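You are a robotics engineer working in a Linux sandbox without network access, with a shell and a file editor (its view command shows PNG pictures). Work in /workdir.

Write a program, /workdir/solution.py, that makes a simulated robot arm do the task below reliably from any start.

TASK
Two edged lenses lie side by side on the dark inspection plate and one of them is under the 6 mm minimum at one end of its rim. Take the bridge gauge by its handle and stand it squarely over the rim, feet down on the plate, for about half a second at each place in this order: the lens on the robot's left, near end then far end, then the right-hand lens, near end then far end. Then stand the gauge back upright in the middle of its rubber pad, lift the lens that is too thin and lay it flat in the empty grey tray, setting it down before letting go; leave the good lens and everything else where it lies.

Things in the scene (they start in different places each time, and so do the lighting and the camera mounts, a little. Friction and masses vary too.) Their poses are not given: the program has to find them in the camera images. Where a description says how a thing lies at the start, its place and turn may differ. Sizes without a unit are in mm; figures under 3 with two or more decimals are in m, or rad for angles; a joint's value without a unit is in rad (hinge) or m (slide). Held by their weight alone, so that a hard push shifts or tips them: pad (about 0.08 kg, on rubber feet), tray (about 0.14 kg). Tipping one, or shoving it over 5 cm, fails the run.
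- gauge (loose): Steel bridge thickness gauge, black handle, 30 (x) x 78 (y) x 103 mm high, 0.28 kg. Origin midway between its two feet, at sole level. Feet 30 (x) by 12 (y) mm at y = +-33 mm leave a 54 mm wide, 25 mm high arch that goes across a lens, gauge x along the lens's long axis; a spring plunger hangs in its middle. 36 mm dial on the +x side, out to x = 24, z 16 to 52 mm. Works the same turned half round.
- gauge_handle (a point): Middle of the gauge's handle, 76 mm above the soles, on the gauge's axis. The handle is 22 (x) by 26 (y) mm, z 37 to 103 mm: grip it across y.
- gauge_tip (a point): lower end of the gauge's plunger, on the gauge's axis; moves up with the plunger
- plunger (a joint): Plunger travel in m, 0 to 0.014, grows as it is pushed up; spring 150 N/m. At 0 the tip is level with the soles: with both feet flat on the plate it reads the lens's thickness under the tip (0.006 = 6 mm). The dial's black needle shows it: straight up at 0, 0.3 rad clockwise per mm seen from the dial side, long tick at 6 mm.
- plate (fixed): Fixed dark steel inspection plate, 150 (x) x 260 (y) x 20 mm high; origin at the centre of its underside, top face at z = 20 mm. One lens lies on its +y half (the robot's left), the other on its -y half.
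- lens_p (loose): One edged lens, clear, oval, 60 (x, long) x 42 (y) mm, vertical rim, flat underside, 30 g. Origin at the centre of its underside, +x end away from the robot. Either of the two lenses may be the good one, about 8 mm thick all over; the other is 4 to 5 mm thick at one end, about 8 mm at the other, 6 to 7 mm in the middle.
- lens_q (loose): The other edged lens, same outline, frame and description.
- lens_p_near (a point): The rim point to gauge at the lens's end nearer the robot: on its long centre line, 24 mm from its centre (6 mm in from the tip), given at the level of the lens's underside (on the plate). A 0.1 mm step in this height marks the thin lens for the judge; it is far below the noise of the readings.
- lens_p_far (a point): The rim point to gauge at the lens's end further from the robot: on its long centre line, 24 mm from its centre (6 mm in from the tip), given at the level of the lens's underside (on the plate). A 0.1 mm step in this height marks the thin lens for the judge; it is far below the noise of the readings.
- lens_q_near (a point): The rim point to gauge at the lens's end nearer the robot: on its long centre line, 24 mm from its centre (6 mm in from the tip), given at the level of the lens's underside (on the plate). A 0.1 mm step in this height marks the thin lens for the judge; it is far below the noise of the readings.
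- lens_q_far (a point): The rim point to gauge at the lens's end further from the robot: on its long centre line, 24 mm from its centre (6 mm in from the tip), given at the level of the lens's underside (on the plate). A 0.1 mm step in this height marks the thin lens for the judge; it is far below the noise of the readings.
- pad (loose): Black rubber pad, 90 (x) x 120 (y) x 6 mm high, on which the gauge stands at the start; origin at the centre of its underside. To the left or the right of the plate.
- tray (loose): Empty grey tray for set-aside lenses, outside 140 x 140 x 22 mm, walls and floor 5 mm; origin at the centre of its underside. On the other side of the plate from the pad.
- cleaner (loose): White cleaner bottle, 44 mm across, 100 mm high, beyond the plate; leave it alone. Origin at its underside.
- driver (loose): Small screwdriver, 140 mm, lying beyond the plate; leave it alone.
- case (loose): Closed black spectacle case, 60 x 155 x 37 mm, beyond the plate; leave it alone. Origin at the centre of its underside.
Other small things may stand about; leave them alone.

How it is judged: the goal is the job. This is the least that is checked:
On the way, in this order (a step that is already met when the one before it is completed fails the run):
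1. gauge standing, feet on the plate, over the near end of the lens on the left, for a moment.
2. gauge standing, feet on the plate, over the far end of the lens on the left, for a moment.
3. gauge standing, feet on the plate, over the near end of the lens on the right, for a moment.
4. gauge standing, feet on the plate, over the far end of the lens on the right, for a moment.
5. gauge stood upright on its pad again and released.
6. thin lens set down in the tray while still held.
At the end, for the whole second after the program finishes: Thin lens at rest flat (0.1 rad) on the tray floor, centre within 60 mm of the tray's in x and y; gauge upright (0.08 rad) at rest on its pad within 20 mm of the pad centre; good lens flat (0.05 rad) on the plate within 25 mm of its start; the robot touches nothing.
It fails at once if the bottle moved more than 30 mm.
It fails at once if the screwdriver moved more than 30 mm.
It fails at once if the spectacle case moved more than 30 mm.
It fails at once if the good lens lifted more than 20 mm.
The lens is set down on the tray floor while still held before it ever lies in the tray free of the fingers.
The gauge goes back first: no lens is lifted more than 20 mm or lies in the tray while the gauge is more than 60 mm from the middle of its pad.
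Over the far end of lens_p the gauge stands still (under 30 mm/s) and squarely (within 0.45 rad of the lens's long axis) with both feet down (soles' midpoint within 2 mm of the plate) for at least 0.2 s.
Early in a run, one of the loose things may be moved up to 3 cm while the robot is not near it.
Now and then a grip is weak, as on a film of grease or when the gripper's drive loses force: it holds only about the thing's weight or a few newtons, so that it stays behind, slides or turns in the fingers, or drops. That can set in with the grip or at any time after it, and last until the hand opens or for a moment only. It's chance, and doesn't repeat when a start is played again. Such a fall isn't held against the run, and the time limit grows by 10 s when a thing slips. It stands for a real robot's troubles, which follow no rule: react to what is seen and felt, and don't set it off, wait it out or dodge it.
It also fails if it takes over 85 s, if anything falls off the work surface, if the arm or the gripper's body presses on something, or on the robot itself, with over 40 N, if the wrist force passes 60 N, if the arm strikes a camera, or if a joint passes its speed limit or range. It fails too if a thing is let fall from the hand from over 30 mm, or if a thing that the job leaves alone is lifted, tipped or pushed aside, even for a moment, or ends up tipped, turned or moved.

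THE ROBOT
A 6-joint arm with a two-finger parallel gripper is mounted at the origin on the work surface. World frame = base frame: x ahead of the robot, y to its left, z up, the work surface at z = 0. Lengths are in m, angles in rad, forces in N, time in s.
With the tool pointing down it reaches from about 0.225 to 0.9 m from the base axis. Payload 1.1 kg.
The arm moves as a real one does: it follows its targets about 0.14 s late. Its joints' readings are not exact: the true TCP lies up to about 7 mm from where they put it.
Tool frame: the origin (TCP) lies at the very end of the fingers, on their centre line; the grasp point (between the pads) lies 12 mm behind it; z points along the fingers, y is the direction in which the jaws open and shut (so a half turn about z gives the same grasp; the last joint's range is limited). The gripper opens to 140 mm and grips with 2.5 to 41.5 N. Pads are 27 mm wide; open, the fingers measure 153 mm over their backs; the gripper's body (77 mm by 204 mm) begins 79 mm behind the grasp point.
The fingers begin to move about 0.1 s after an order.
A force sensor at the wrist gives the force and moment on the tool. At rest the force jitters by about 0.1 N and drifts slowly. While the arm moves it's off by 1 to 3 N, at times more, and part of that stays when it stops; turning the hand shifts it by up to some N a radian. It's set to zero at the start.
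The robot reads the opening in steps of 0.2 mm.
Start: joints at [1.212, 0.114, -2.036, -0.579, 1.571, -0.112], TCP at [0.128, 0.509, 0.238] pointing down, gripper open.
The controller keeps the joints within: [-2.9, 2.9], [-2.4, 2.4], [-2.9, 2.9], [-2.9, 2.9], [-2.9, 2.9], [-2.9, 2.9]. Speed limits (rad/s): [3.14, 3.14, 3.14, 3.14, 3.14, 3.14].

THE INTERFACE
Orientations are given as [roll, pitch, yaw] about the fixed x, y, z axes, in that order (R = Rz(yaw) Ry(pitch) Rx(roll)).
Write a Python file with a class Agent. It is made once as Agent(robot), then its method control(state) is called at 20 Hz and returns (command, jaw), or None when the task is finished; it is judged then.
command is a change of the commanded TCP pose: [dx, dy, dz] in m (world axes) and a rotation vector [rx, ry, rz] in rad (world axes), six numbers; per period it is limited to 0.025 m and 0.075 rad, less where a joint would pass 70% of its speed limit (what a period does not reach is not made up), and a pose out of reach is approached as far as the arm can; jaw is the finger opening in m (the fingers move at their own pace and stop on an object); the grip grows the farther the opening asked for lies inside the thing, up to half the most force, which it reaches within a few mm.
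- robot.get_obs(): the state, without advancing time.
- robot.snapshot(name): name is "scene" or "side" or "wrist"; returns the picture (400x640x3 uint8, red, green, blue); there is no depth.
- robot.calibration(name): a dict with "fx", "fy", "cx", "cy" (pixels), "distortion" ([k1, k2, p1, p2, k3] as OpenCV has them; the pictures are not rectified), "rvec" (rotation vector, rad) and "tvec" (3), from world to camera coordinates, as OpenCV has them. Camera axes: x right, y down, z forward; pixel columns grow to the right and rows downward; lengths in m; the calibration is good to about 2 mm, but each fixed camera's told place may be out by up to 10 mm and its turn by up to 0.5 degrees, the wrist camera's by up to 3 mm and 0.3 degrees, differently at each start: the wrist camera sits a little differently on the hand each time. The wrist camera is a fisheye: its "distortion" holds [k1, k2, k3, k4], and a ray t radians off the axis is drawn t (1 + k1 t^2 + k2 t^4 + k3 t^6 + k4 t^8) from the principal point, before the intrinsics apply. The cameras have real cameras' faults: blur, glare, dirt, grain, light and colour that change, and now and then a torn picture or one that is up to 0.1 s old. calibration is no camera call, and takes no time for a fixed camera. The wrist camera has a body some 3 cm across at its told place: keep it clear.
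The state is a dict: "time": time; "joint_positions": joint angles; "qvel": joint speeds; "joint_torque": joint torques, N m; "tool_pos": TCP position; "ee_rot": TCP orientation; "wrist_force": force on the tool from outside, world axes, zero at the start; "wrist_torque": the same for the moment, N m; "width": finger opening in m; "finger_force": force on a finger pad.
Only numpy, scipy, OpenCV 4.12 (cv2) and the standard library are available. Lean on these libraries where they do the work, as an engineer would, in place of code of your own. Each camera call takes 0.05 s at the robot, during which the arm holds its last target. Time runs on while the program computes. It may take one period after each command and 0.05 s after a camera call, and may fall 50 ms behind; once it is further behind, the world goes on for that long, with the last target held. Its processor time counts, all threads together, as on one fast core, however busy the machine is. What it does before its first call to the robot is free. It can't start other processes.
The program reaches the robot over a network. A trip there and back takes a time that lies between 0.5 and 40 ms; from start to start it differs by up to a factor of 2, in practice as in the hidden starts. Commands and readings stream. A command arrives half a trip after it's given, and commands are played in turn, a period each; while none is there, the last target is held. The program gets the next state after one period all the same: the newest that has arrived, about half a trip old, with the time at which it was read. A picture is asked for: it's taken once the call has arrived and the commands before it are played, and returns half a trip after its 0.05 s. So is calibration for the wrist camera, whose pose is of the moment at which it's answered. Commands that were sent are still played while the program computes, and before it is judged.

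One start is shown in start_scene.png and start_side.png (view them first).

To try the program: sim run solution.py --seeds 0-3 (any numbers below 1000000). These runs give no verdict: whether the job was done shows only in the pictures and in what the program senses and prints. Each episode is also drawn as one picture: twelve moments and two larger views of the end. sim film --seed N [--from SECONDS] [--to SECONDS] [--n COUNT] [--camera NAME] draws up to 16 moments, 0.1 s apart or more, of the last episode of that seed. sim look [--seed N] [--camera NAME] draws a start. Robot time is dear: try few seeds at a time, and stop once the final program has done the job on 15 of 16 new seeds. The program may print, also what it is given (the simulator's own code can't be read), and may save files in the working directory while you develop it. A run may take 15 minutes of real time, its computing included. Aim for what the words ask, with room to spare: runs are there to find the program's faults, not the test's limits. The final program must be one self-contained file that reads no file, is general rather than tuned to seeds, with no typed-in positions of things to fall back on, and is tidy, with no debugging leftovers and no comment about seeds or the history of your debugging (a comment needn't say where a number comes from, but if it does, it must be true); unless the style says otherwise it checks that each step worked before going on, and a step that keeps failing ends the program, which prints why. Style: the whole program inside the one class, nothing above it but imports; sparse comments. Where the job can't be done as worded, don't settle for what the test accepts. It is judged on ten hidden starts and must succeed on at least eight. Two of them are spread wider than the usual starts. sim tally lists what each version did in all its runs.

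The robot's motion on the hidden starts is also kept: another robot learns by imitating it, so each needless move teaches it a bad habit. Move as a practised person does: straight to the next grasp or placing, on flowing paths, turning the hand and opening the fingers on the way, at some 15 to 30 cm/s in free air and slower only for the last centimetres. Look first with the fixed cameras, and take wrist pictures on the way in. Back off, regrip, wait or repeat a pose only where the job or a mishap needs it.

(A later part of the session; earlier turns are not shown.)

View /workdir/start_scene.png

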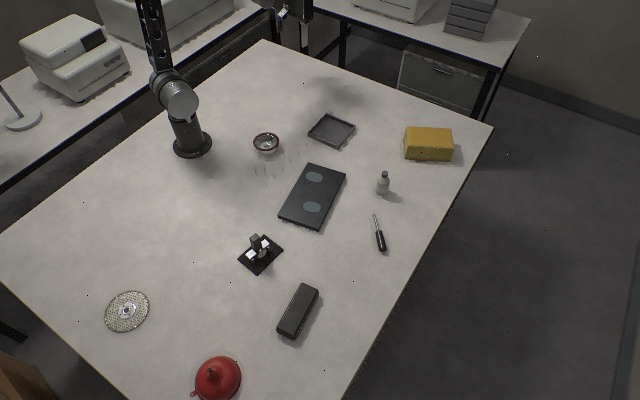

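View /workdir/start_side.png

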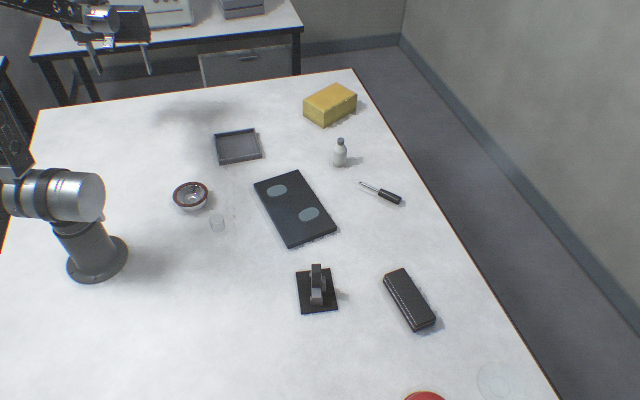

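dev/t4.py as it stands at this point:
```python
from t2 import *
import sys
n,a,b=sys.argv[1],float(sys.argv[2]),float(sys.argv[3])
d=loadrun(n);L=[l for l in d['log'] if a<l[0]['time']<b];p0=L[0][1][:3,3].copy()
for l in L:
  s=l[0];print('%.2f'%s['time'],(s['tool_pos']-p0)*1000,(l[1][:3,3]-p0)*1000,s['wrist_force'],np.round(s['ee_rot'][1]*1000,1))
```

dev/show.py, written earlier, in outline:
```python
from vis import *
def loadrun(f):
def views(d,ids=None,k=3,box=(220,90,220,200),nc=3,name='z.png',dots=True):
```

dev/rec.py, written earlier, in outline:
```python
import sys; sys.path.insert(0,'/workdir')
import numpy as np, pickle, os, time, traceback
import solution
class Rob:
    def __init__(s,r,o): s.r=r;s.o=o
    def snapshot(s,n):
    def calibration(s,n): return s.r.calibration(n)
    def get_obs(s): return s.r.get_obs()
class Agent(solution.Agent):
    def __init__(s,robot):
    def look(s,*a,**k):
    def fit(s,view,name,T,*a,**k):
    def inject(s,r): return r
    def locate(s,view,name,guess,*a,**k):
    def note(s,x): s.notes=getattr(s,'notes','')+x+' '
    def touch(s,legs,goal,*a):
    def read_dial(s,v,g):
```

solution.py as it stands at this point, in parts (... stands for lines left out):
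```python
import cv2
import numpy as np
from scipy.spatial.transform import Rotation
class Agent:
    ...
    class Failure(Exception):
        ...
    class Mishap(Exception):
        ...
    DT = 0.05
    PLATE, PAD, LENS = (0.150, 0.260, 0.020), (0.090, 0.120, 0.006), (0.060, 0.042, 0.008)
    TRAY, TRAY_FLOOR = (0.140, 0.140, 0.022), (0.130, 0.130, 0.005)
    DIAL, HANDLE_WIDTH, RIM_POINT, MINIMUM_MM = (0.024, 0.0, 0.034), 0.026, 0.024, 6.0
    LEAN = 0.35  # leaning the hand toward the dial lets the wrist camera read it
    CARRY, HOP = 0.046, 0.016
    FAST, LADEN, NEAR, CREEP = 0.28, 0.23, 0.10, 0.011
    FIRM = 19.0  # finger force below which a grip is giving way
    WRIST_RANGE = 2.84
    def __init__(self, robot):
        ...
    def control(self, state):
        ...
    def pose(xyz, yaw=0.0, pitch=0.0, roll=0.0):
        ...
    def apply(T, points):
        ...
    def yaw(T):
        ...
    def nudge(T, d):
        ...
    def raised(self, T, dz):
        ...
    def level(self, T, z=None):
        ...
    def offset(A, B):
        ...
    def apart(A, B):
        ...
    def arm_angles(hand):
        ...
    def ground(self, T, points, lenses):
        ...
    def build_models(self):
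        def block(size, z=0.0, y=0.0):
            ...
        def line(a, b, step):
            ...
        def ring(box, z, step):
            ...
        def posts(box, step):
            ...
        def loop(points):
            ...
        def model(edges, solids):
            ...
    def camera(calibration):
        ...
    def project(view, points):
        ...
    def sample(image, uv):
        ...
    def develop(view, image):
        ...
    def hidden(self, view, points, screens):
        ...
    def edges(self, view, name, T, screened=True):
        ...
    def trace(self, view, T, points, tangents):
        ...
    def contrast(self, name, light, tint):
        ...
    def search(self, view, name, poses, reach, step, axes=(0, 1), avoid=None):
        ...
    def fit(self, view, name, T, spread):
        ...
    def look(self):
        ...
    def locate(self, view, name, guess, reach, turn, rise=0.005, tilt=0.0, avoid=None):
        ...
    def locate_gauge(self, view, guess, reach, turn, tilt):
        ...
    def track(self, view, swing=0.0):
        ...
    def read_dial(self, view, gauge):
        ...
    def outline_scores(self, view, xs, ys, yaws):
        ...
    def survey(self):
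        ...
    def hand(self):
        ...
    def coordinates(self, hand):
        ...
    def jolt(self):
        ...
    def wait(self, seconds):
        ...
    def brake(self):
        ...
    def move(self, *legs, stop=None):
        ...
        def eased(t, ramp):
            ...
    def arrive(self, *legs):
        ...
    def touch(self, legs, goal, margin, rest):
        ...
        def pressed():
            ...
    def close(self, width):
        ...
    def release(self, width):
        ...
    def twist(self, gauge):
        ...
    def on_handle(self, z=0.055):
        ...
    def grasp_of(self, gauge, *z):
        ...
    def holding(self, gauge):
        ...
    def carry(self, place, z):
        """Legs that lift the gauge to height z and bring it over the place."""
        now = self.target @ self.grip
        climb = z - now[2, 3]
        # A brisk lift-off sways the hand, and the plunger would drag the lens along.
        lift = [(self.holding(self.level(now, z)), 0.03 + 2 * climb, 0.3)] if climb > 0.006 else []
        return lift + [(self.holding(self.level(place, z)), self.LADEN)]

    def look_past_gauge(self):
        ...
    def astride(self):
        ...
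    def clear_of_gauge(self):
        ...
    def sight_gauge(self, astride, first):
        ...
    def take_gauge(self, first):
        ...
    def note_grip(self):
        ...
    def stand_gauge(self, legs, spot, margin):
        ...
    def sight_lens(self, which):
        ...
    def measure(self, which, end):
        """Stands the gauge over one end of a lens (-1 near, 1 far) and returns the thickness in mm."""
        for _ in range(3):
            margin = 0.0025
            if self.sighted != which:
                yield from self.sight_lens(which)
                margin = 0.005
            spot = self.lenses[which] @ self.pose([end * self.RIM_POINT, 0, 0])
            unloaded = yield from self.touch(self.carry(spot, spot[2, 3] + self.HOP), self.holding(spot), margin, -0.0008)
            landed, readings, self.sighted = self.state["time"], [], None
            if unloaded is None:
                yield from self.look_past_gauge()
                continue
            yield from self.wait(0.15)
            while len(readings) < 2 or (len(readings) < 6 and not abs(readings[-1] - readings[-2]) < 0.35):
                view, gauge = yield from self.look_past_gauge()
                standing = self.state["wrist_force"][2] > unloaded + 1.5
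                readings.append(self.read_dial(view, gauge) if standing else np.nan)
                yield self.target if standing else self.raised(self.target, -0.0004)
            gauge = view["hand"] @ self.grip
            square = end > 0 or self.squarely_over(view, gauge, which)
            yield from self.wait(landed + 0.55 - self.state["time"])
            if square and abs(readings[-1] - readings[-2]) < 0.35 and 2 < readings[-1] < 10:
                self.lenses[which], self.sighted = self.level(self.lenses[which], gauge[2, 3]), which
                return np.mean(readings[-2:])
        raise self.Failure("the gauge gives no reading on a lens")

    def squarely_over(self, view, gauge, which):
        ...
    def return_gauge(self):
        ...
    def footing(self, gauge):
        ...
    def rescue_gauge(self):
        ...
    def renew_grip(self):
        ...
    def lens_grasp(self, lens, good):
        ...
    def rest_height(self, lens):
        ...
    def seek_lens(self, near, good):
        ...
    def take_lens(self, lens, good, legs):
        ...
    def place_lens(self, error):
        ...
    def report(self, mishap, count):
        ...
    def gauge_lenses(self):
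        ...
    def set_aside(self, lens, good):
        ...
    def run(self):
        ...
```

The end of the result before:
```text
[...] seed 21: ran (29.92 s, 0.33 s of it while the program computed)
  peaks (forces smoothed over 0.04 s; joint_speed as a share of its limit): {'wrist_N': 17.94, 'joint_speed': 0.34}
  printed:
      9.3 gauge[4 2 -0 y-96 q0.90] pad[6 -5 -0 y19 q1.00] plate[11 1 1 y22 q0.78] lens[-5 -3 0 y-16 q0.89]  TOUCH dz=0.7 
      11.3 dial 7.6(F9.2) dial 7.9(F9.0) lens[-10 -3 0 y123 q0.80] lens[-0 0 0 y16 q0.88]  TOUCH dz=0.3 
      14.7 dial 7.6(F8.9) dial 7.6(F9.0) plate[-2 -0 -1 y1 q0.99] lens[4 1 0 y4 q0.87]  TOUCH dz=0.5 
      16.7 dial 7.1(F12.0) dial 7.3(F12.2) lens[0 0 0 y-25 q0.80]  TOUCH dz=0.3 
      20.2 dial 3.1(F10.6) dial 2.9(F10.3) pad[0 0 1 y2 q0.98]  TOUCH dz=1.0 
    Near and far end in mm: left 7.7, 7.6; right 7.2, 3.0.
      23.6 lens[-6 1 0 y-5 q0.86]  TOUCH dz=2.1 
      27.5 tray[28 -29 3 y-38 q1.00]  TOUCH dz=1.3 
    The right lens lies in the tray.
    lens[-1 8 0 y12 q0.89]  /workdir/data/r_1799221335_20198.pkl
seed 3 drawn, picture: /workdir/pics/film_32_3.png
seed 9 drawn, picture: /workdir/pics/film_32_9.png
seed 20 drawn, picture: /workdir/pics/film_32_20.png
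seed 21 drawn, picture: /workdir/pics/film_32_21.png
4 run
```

```bash
cd /workdir/dev; python3 t4.py 20194 13.9 18.2; cd ..; sim film --seed 20 --from 12.2 --to 16.2 --n 16 --camera wrist
```

```text
13.95 [-2.1 -0.6 10.9] [0. 0. 0.] [ 1.5  0.3 -3.1] 345.0
14.00 [-1.4 -0.1  8. ] [ 0.   0.  -0.8] [ 1.7 -0.  -3.6] 347.0
14.05 [-1.   0.1  4.9] [ 0.   0.  -1.4] [ 1.8 -0.2 -4.4] 347.9
14.10 [-0.6  0.   2.4] [ 0.   0.  -1.9] [ 0.8 -0.1 -4.4] 347.9
14.15 [-0.6  0.   0.5] [ 0.   0.  -2.5] [ 0.4  0.1 -4. ] 348.2
14.20 [-0.6  0.  -0.6] [ 0.  0. -3.] [ 0.5 -0.7 -3.2] 348.2
14.25 [-0.5  0.  -1.3] [ 0.   0.  -3.6] [ 0.5  0.1 -3.1] 347.7
14.30 [-0.3 -0.  -1.8] [ 0.   0.  -4.1] [ 0.   0.3 -3. ] 347.1
14.35 [-0.1 -0.1 -2.2] [ 0.   0.  -4.7] [ 1.   0.3 -3.1] 346.6
14.40 [ 0.1 -0.1 -2.5] [ 0.   0.  -3.3] [0.4 0.5 1.5] 345.9
14.45 [ 0.6 -0.3 -2.6] [ 0.   0.  -3.3] [0.  0.6 3.7] 344.5
14.50 [ 0.8 -0.4 -2.6] [ 0.   0.  -3.3] [0.2 0.4 4.7] 343.7
14.55 [ 0.8 -0.4 -2.6] [ 0.   0.  -3.3] [-0.1  0.6  4.4] 343.7
14.60 [ 0.8 -0.4 -2.6] [ 0.   0.  -3.3] [0.1 0.6 4.4] 343.7
14.72 [ 0.8 -0.4 -2.6] [ 0.   0.  -3.3] [0.6 0.3 4.2] 343.9
14.83 [ 0.8 -0.4 -2.6] [ 0.   0.  -3.3] [ 1.6 -0.2  3.9] 344.1
14.88 [ 0.8 -0.4 -2.6] [ 0.   0.  -3.3] [ 1.9 -0.3  4. ] 344.2
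14.93 [ 0.7 -0.4 -2.6] [ 0.   0.  -3.3] [ 1.9 -0.1  4.1] 344.3
14.98 [ 0.7 -0.4 -2.6] [ 0.   0.  -3.2] [ 1.9 -0.3  4.3] 344.5
15.03 [ 0.7 -0.4 -2.6] [ 0.   0.  -2.6] [2.1 0.  4.6] 344.6
15.08 [ 0.6 -0.3 -2.6] [ 0.   0.  -1.1] [ 2.3 -0.4  5.1] 344.7
15.13 [ 0.6 -0.3 -2.6] [0.  0.  1.4] [ 2.1 -0.5  5.5] 344.9
15.18 [ 0.5 -0.3 -2.6] [ 0.  -0.   4.7] [ 2.2 -0.6  6.2] 345.4
15.23 [-0.2 -0.2 -2.5] [ 0.  -0.   8.6] [ 1.9 -1.1  2.7] 347.2
15.28 [-1.6  0.4 -2.2] [-0.   0.1 12.5] [ 1.4 -0.2 -2.9] 351.1
15.33 [-3.2  1.  -1.1] [-0.4  1.1 16. ] [ 0.7 -0.3 -3.2] 355.1
15.38 [-4.   1.2  1.2] [-1.5  4.  18.7] [ 1.1 -0.3 -3.8] 356.6
15.43 [-4.   1.2  4.9] [-3.5  9.4 20.4] [ 2.  -0.7 -3.4] 355.9
15.48 [-3.3  1.5  9.4] [-6.4 17.2 21.1] [ 1.3  0.2 -2.8] 353.5
15.53 [-2.8  2.6 13.7] [-10.   26.9  21.3] [ 1.  -0.2 -3.3] 350.8
15.58 [-2.8  5.7 17.3] [-14.   37.6  21.3] [ 1.3 -2.1 -3.1] 347.9
15.63 [-3.8 11.  19.8] [-18.   48.4  21.3] [ 1.6 -1.9 -3.3] 345.4
15.68 [-6.4 18.6 21. ] [-22.   59.2  21.3] [ 1.9 -2.5 -4. ] 344.9
15.73 [-10.3  28.1  21.2] [-26.   69.9  21.3] [ 0.4 -1.4 -3.9] 346.4
15.78 [-14.9  38.6  20.9] [-30.   80.7  21.3] [ 1.2 -1.5 -4.9] 348.8
15.83 [-19.2  49.3  20.8] [-34.   91.5  21.3] [ 0.9  1.4 -5. ] 349.9
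15.88 [-23.2  60.   20.8] [-38.1 102.3  21.3] [ 1.   1.4 -3.5] 350.0
15.93 [-27.2  70.8  20.9] [-42.1 113.   21.3] [ 0.2  1.6 -3.6] 349.9
15.98 [-31.2  81.6  20.9] [-46.1 123.8  21.3] [ 2.5  0.3 -3.3] 349.8
16.03 [-35.2  92.4  21. ] [-50.1 134.6  21.3] [ 0.7 -0.1 -4.8] 349.8
16.08 [-39.2 103.1  21. ] [-54.1 145.4  21.3] [-0.3  1.7 -4.6] 349.8
16.13 [-43.2 113.9  21. ] [-58.1 156.2  21.3] [ 0.8  0.4 -4.9] 349.8
16.18 [-47.3 124.6  21. ] [-62.1 166.9  21.3] [ 0.8  1.  -5.6] 349.8
16.23 [-51.3 135.4  21. ] [-66.1 177.7  21.3] [ 0.5  1.4 -4.9] 349.8
16.28 [-55.3 146.1  21. ] [-70.1 188.5  21.3] [ 0.8 -0.2 -2.8] 349.8
16.33 [-59.3 156.9  21. ] [-74.2 199.3  21.3] [-1.1 -0.6 -2.2] 349.8
16.38 [-63.4 167.6  21. ] [-78.2 210.   21.3] [ 1.  -0.7 -3. ] 349.8
16.43 [-67.4 178.4  21. ] [-82.2 220.8  21.3] [ 1.7 -0.  -2.5] 349.8
16.48 [-71.4 189.1  21.1] [-86.2 231.6  21.3] [ 0.4 -1.1 -3.3] 349.8
16.53 [-75.4 199.8  21.1] [-90.2 242.4  21.3] [ 0.6 -1.5 -2.7] 349.8
16.58 [-79.5 210.6  21.1] [-94.2 253.2  21.3] [ 1.3 -2.3 -4.1] 349.8
16.63 [-83.5 221.3  21.1] [-98.2 263.9  21.3] [ 2.5  0.7 -3.7] 349.7
16.68 [-87.5 232.   21.1] [-102.2  274.7   21.3] [ 0.2  1.  -3.8] 349.7
16.73 [-91.5 242.8  21.1] [-106.2  285.5   21.3] [ 0.2  1.1 -3.1] 349.7
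16.78 [-95.5 253.5  21.1] [-110.3  296.3   21.3] [ 0.4  0.5 -3.6] 349.7
16.83 [-99.6 264.3  21.1] [-114.3  307.    21.3] [ 0.6 -0.1 -3.9] 349.7
16.88 [-103.6  275.    21.1] [-118.3  317.8   21.3] [ 1.6 -0.1 -4.6] 349.7
16.93 [-107.6  285.7   21.1] [-122.3  328.6   21.3] [ 1.5 -2.2 -2.6] 349.7
16.98 [-111.7  296.4   21.2] [-126.3  339.4   21.3] [ 2.2 -1.7 -3.3] 349.5
17.03 [-116.1  307.1   21.2] [-130.3  350.2   21.3] [ 1.2  1.1 -1.8] 349.6
17.08 [-120.5  317.7   21.2] [-134.3  360.9   21.3] [-0.4  0.8 -3.4] 350.1
17.13 [-124.7  328.3   21.2] [-138.3  371.7   21.3] [ 0.1 -0.5 -3.3] 350.2
17.18 [-128.7  339.    21.2] [-142.3  382.5   21.3] [ 0.4 -0.7 -3.4] 350.1
17.23 [-132.7  349.8   21.2] [-146.4  393.3   21.3] [ 3.1 -0.8 -3.3] 350.0
17.28 [-136.7  360.5   21.3] [-150.4  404.    21.3] [ 0.3 -0.9 -2.6] 350.0
17.33 [-140.7  371.2   21.2] [-154.4  414.8   21.3] [ 0.7 -2.4 -2.5] 350.0
17.38 [-144.7  381.9   21.2] [-158.4  425.6   21.3] [ 1.5 -0.7 -3.2] 350.0
17.43 [-148.7  392.6   21.2] [-162.1  435.5   21.3] [ 0.7 -1.  -2.9] 350.0
17.48 [-152.7  403.4   21.2] [-165.2  443.8   21.3] [ 1.9 -0.4 -2.7] 350.0
17.53 [-156.7  414.    21.2] [-167.3  449.6   21.3] [ 0.8 -0.6 -2.5] 350.0
17.58 [-160.6  424.3   21.2] [-168.6  453.    21.3] [ 1.6 -1.1 -3.1] 350.0
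17.63 [-164.1  433.6   21.2] [-169.1  454.3   20.7] [ 1.5  0.2 -2.3] 350.1
17.68 [-167.1  441.4   21.1] [-169.2  454.5   19.3] [ 1.3  1.4 -2.8] 350.0
17.73 [-169.   447.2   21.1] [-169.2  454.5   17.8] [ 0.8  0.1 -2.8] 349.5
17.78 [-169.9  450.9   20.8] [-169.2  454.5   16.4] [-0.   0.7 -2.9] 348.7
17.83 [-170.2  452.9   20.2] [-169.2  454.5   15.5] [ 1.   0.8 -3.4] 347.9
17.88 [-170.2  453.7   19. ] [-169.2  454.5   15.3] [ 0.9  0.1 -4. ] 347.6
17.93 [-169.8  454.    17.8] [-169.1  454.5   15.1] [ 1.3 -0.3 -3.5] 347.4
18.05 [-169.3  454.5   15.8] [-169.1  454.6   13.7] [ 0.5 -0.3 -3.4] 347.2
18.10 [-169.2  454.6   15.5] [-169.   454.6   10.8] [ 0.7 -0.2 -3.3] 347.0
18.15 [-169.1  454.7   15.3] [-168.8  454.7    6.6] [ 0.6 -0.2 -2.9] 346.5
picture: /workdir/pics/part_0_20.png
```

```bash
cd /workdir/dev; python3 t4.py 20194 12.2 13.95; python3 -c "
from show import *
d=loadrun('20194');views(d,range(2,14),dots=False,k=3,nc=4,box=(230,100,170,170))"
```

View /workdir/pics/z.png

```text
12.22 [-0.  -0.1  2.4] [0. 0. 0.] [ 0.7 -0.3 -2.8] 346.4
12.28 [-0.  -0.1  1.8] [ 0.   0.  -0.6] [ 0.6 -0.7 -2.3] 346.4
12.32 [-0.1 -0.1  1.3] [ 0.   0.  -1.1] [ 0.5 -0.5 -2.3] 346.4
12.38 [-0.1 -0.1  0.7] [ 0.   0.  -1.7] [ 0.6 -0.1 -1.3] 346.5
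12.43 [ 0.4 -0.2  0.6] [ 0.   0.  -0.2] [-0.5  0.3  4.5] 345.3
12.47 [ 0.8 -0.3  0.5] [ 0.   0.  -0.2] [-0.8  1.1  6.5] 344.2
12.53 [ 1.1 -0.5  0.5] [ 0.   0.  -0.2] [-1.2  0.3  7.4] 343.5
12.57 [ 1.1 -0.5  0.5] [ 0.   0.  -0.2] [-0.8  0.5  7.5] 343.5
12.62 [ 1.1 -0.5  0.5] [ 0.   0.  -0.2] [-0.6  0.3  7.5] 343.5
12.73 [ 1.1 -0.5  0.5] [ 0.   0.  -0.2] [-0.9  0.1  7.5] 343.5
12.85 [ 1.1 -0.5  0.5] [ 0.   0.  -0.2] [-1.   0.4  7.3] 343.5
12.90 [ 1.1 -0.5  0.5] [ 0.   0.  -0.2] [-1.   0.4  7.6] 343.5
12.95 [ 1.1 -0.5  0.5] [ 0.   0.  -0.2] [-0.8  0.4  7.7] 343.5
13.00 [ 1.1 -0.5  0.5] [ 0.  -0.  -0.2] [-0.8  0.3  7.5] 343.5
13.05 [ 1.1 -0.5  0.5] [ 0.  -0.   0.2] [-0.9  0.5  7.6] 343.5
13.10 [ 1.1 -0.5  0.5] [ 0.  -0.   1.3] [-0.9  0.4  7.6] 343.5
13.15 [ 1.1 -0.5  0.5] [ 0. -0.  3.] [-0.5  0.2  6.6] 343.5
13.20 [ 1.  -0.5  0.5] [ 0.  -0.   5.4] [ 1.1 -1.   1.9] 343.6
13.25 [ 0.6 -0.3  0.6] [ 0.  -0.   8.1] [ 1.4 -0.7  0.8] 344.8
13.30 [-0.6  0.3  0.8] [ 0.   0.  10.9] [ 1.1 -0.  -2.8] 347.7
13.35 [-1.6  0.6  1.8] [ 0.9  0.2 13.2] [ 0.3 -0.2 -3.3] 350.3
13.40 [-2.   0.7  3.7] [ 3.4  0.9 15. ] [ 0.2 -0.3 -3.4] 351.2
13.45 [-1.9  0.7  6.3] [ 8.3  2.1 16. ] [ 0.2 -0.8 -3.1] 350.9
13.50 [-1.2  0.6  9.2] [15.2  3.8 16.4] [ 0.3 -0.9 -3.1] 350.1
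13.55 [ 0.7  0.8 11.9] [23.3  5.9 16.5] [-0.1  0.  -3. ] 349.2
13.60 [ 4.   1.4 14.2] [31.4  7.9 16.5] [-0.7 -0.3 -2.9] 348.1
13.65 [ 9.4  2.5 16. ] [38.2  9.7 16.5] [-0.6  0.1 -3.1] 346.6
13.70 [16.2  4.  17. ] [43.1 10.9 16.2] [ 0.6 -0.3 -3.4] 345.4
13.75 [23.6  5.8 17.3] [45.7 11.6 14.7] [ 0.5 -0.5 -2.6] 345.1
13.80 [30.8  7.6 17.3] [46.5 11.8 11.9] [ 1.5 -0.8 -3.5] 345.0
13.85 [37.1  9.2 16.9] [46.5 11.8  8.3] [ 1.2  0.8 -4.8] 344.8
13.90 [41.8 10.4 16.1] [46.5 11.8  5.2] [ 1.5 -0.6 -3.6] 344.4
```

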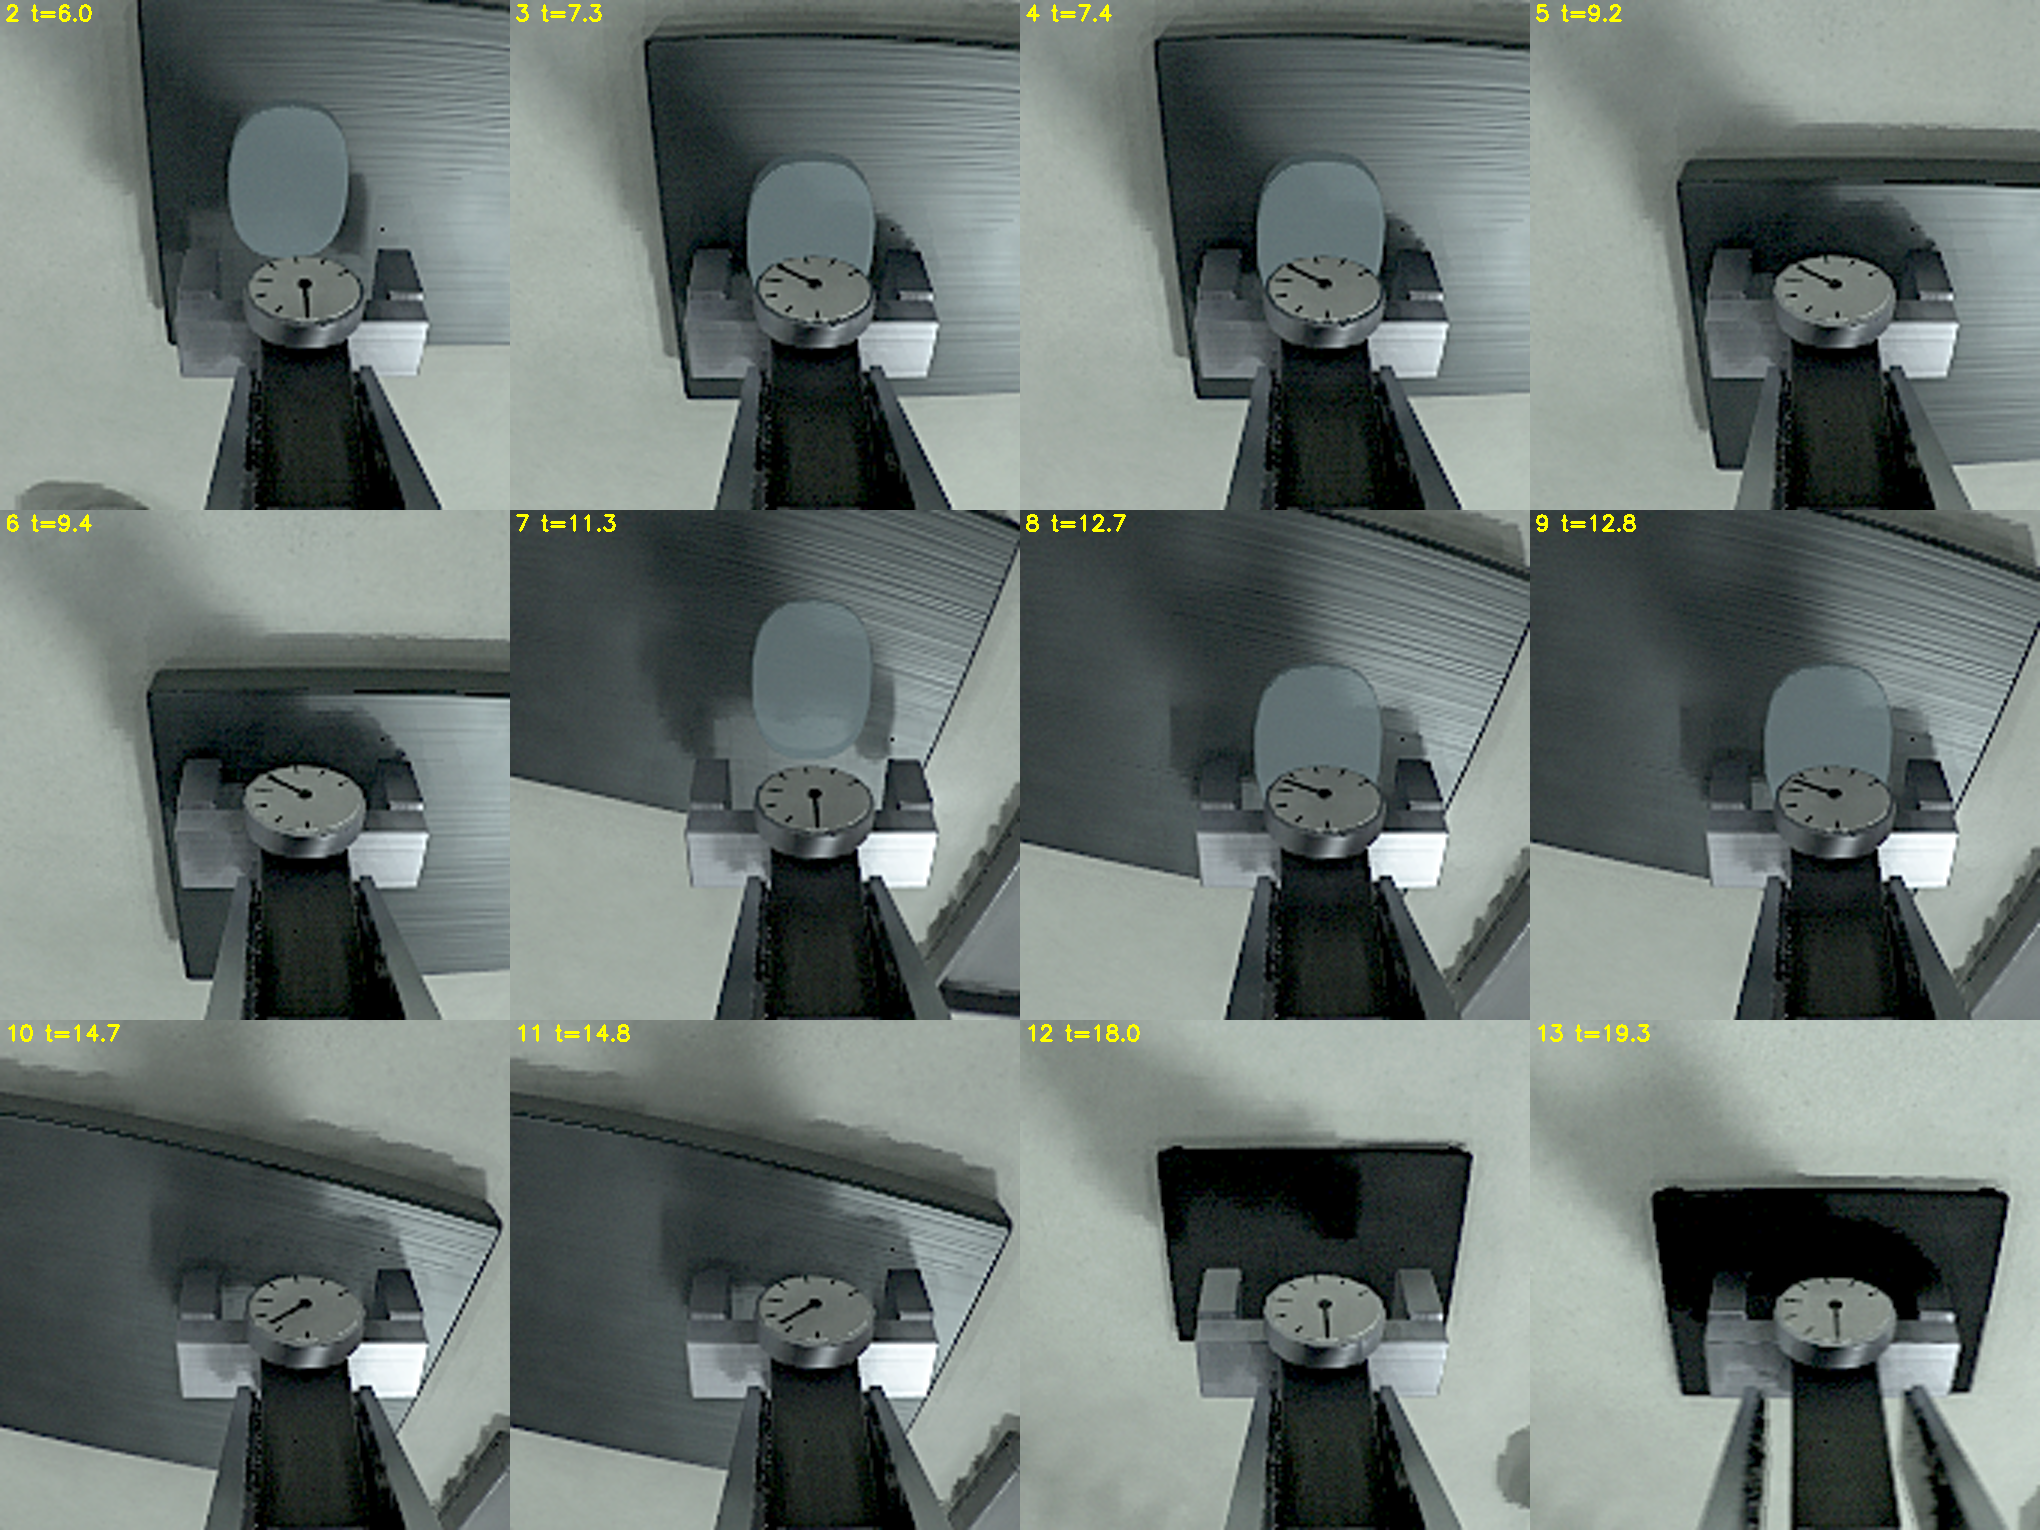

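```bash
cd /workdir; python3 - <<'E'
s=open('solution.py').read()
a=s.index("        climb = z - now[2, 3]");b=s.index("        return lift + [")
s=s[:a]+'''        climb = z - now[2, 3]
        # The hand sways inward as it lifts off, which would drag a lens along; a slant outward makes up for it.
        now[:2, 3] *= 1 + 0.25 * min(climb, self.HOP) / np.linalg.norm(now[:2, 3])
        lift = [(self.holding(self.level(now, z)), 0.04 + 2 * climb, 0.25)] if climb > 0.006 else []
'''+s[b:]
s=s.replace("margin, -0.0008)","margin, -0.0002)")
open('solution.py','w').write(s)
E
cat > dev/profile.py <<'E'
import sys; sys.path.insert(0,'/workdir/dev')
import rec, numpy as np
class Agent(rec.Agent):
    def run(s):
        s.wrist = s.camera(s.robot.calibration("wrist")); s.mount = np.linalg.inv(s.hand()) @ s.wrist["pose"]
        s.survey()
        yield from s.take_gauge(True)
        for x in (-24,0,12,19,24,27,30):
            s.sighted=None
            try:
                yield from s.sight_lens(1)
                spot=s.lenses[1]@s.pose([x/1000,0,0])
                yield from s.touch(s.carry(spot,spot[2,3]+s.HOP),s.holding(spot),.004,-.0002)
                yield from s.wait(.25)
                v,g=yield from s.look_past_gauge()
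                print('x',x,'reading',s.read_dial(v,g))
            except s.Mishap as m:
                print(m); yield from s.rescue_gauge()
                if s.grip is None: yield from s.take_gauge(False)
        yield from s.sight_lens(1)
E
mv dev/profile.py dev/lensprof.py; sim run dev/lensprof.py --seeds 20
```

```text
seed 20: ran (26.01 s, 0.28 s of it while the program computed)
  peaks (forces smoothed over 0.04 s; joint_speed as a share of its limit): {'wrist_N': 7.13, 'joint_speed': 0.18}
  printed:
      7.6 gauge[-1 4 2 y-23 q0.89] pad[-4 5 1 y-23 q0.95] plate[-1 3 0 y-5 q1.00] lens[-2 2 0 y48 q0.85]  TOUCH dz=1.3 
    x -24 reading 7.0999999999999925
      10.0 dial 7.1(F6.0) plate[-0 0 -0 y0 q1.00] lens[-3 1 0 y-79 q0.86]  TOUCH dz=1.7 
    x 0 reading 5.299999999999994
      12.6 dial 5.3(F6.8) plate[-0 0 0 y0 q1.00] lens[-3 2 0 y10 q0.88]  TOUCH dz=1.6 
    x 12 reading 4.599999999999994
      15.2 dial 4.6(F6.3) plate[-0 0 0 y-0 q1.00] lens[-3 1 0 y45 q0.92]  TOUCH dz=1.6 
    x 19 reading 4.199999999999995
      17.8 dial 4.2(F7.2) plate[-0 -0 -0 y0 q1.00] lens[-3 1 0 y63 q0.85]  TOUCH dz=2.0 
    x 24 reading 3.599999999999995
      20.5 dial 3.6(F6.9) plate[-0 -0 0 y-0 q1.00] lens[-3 1 0 y91 q0.83]  TOUCH dz=1.9 
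    x 27 reading 2.999999999999996
      23.2 dial 3.0(F6.1) plate[0 -0 -0 y-0 q1.00] lens[-4 1 0 y68 q0.87]  TOUCH dz=2.0 
    x 30 reading -0.10000000000000084
    dial -0.1(F6.4) plate[0 -0 0 y0 q0.99] lens[-3 0 0 y2 q0.85]  /workdir/data/r_1799221434_27082.pkl
seed 20 drawn, picture: /workdir/pics/film_33_20.png
1 run
```

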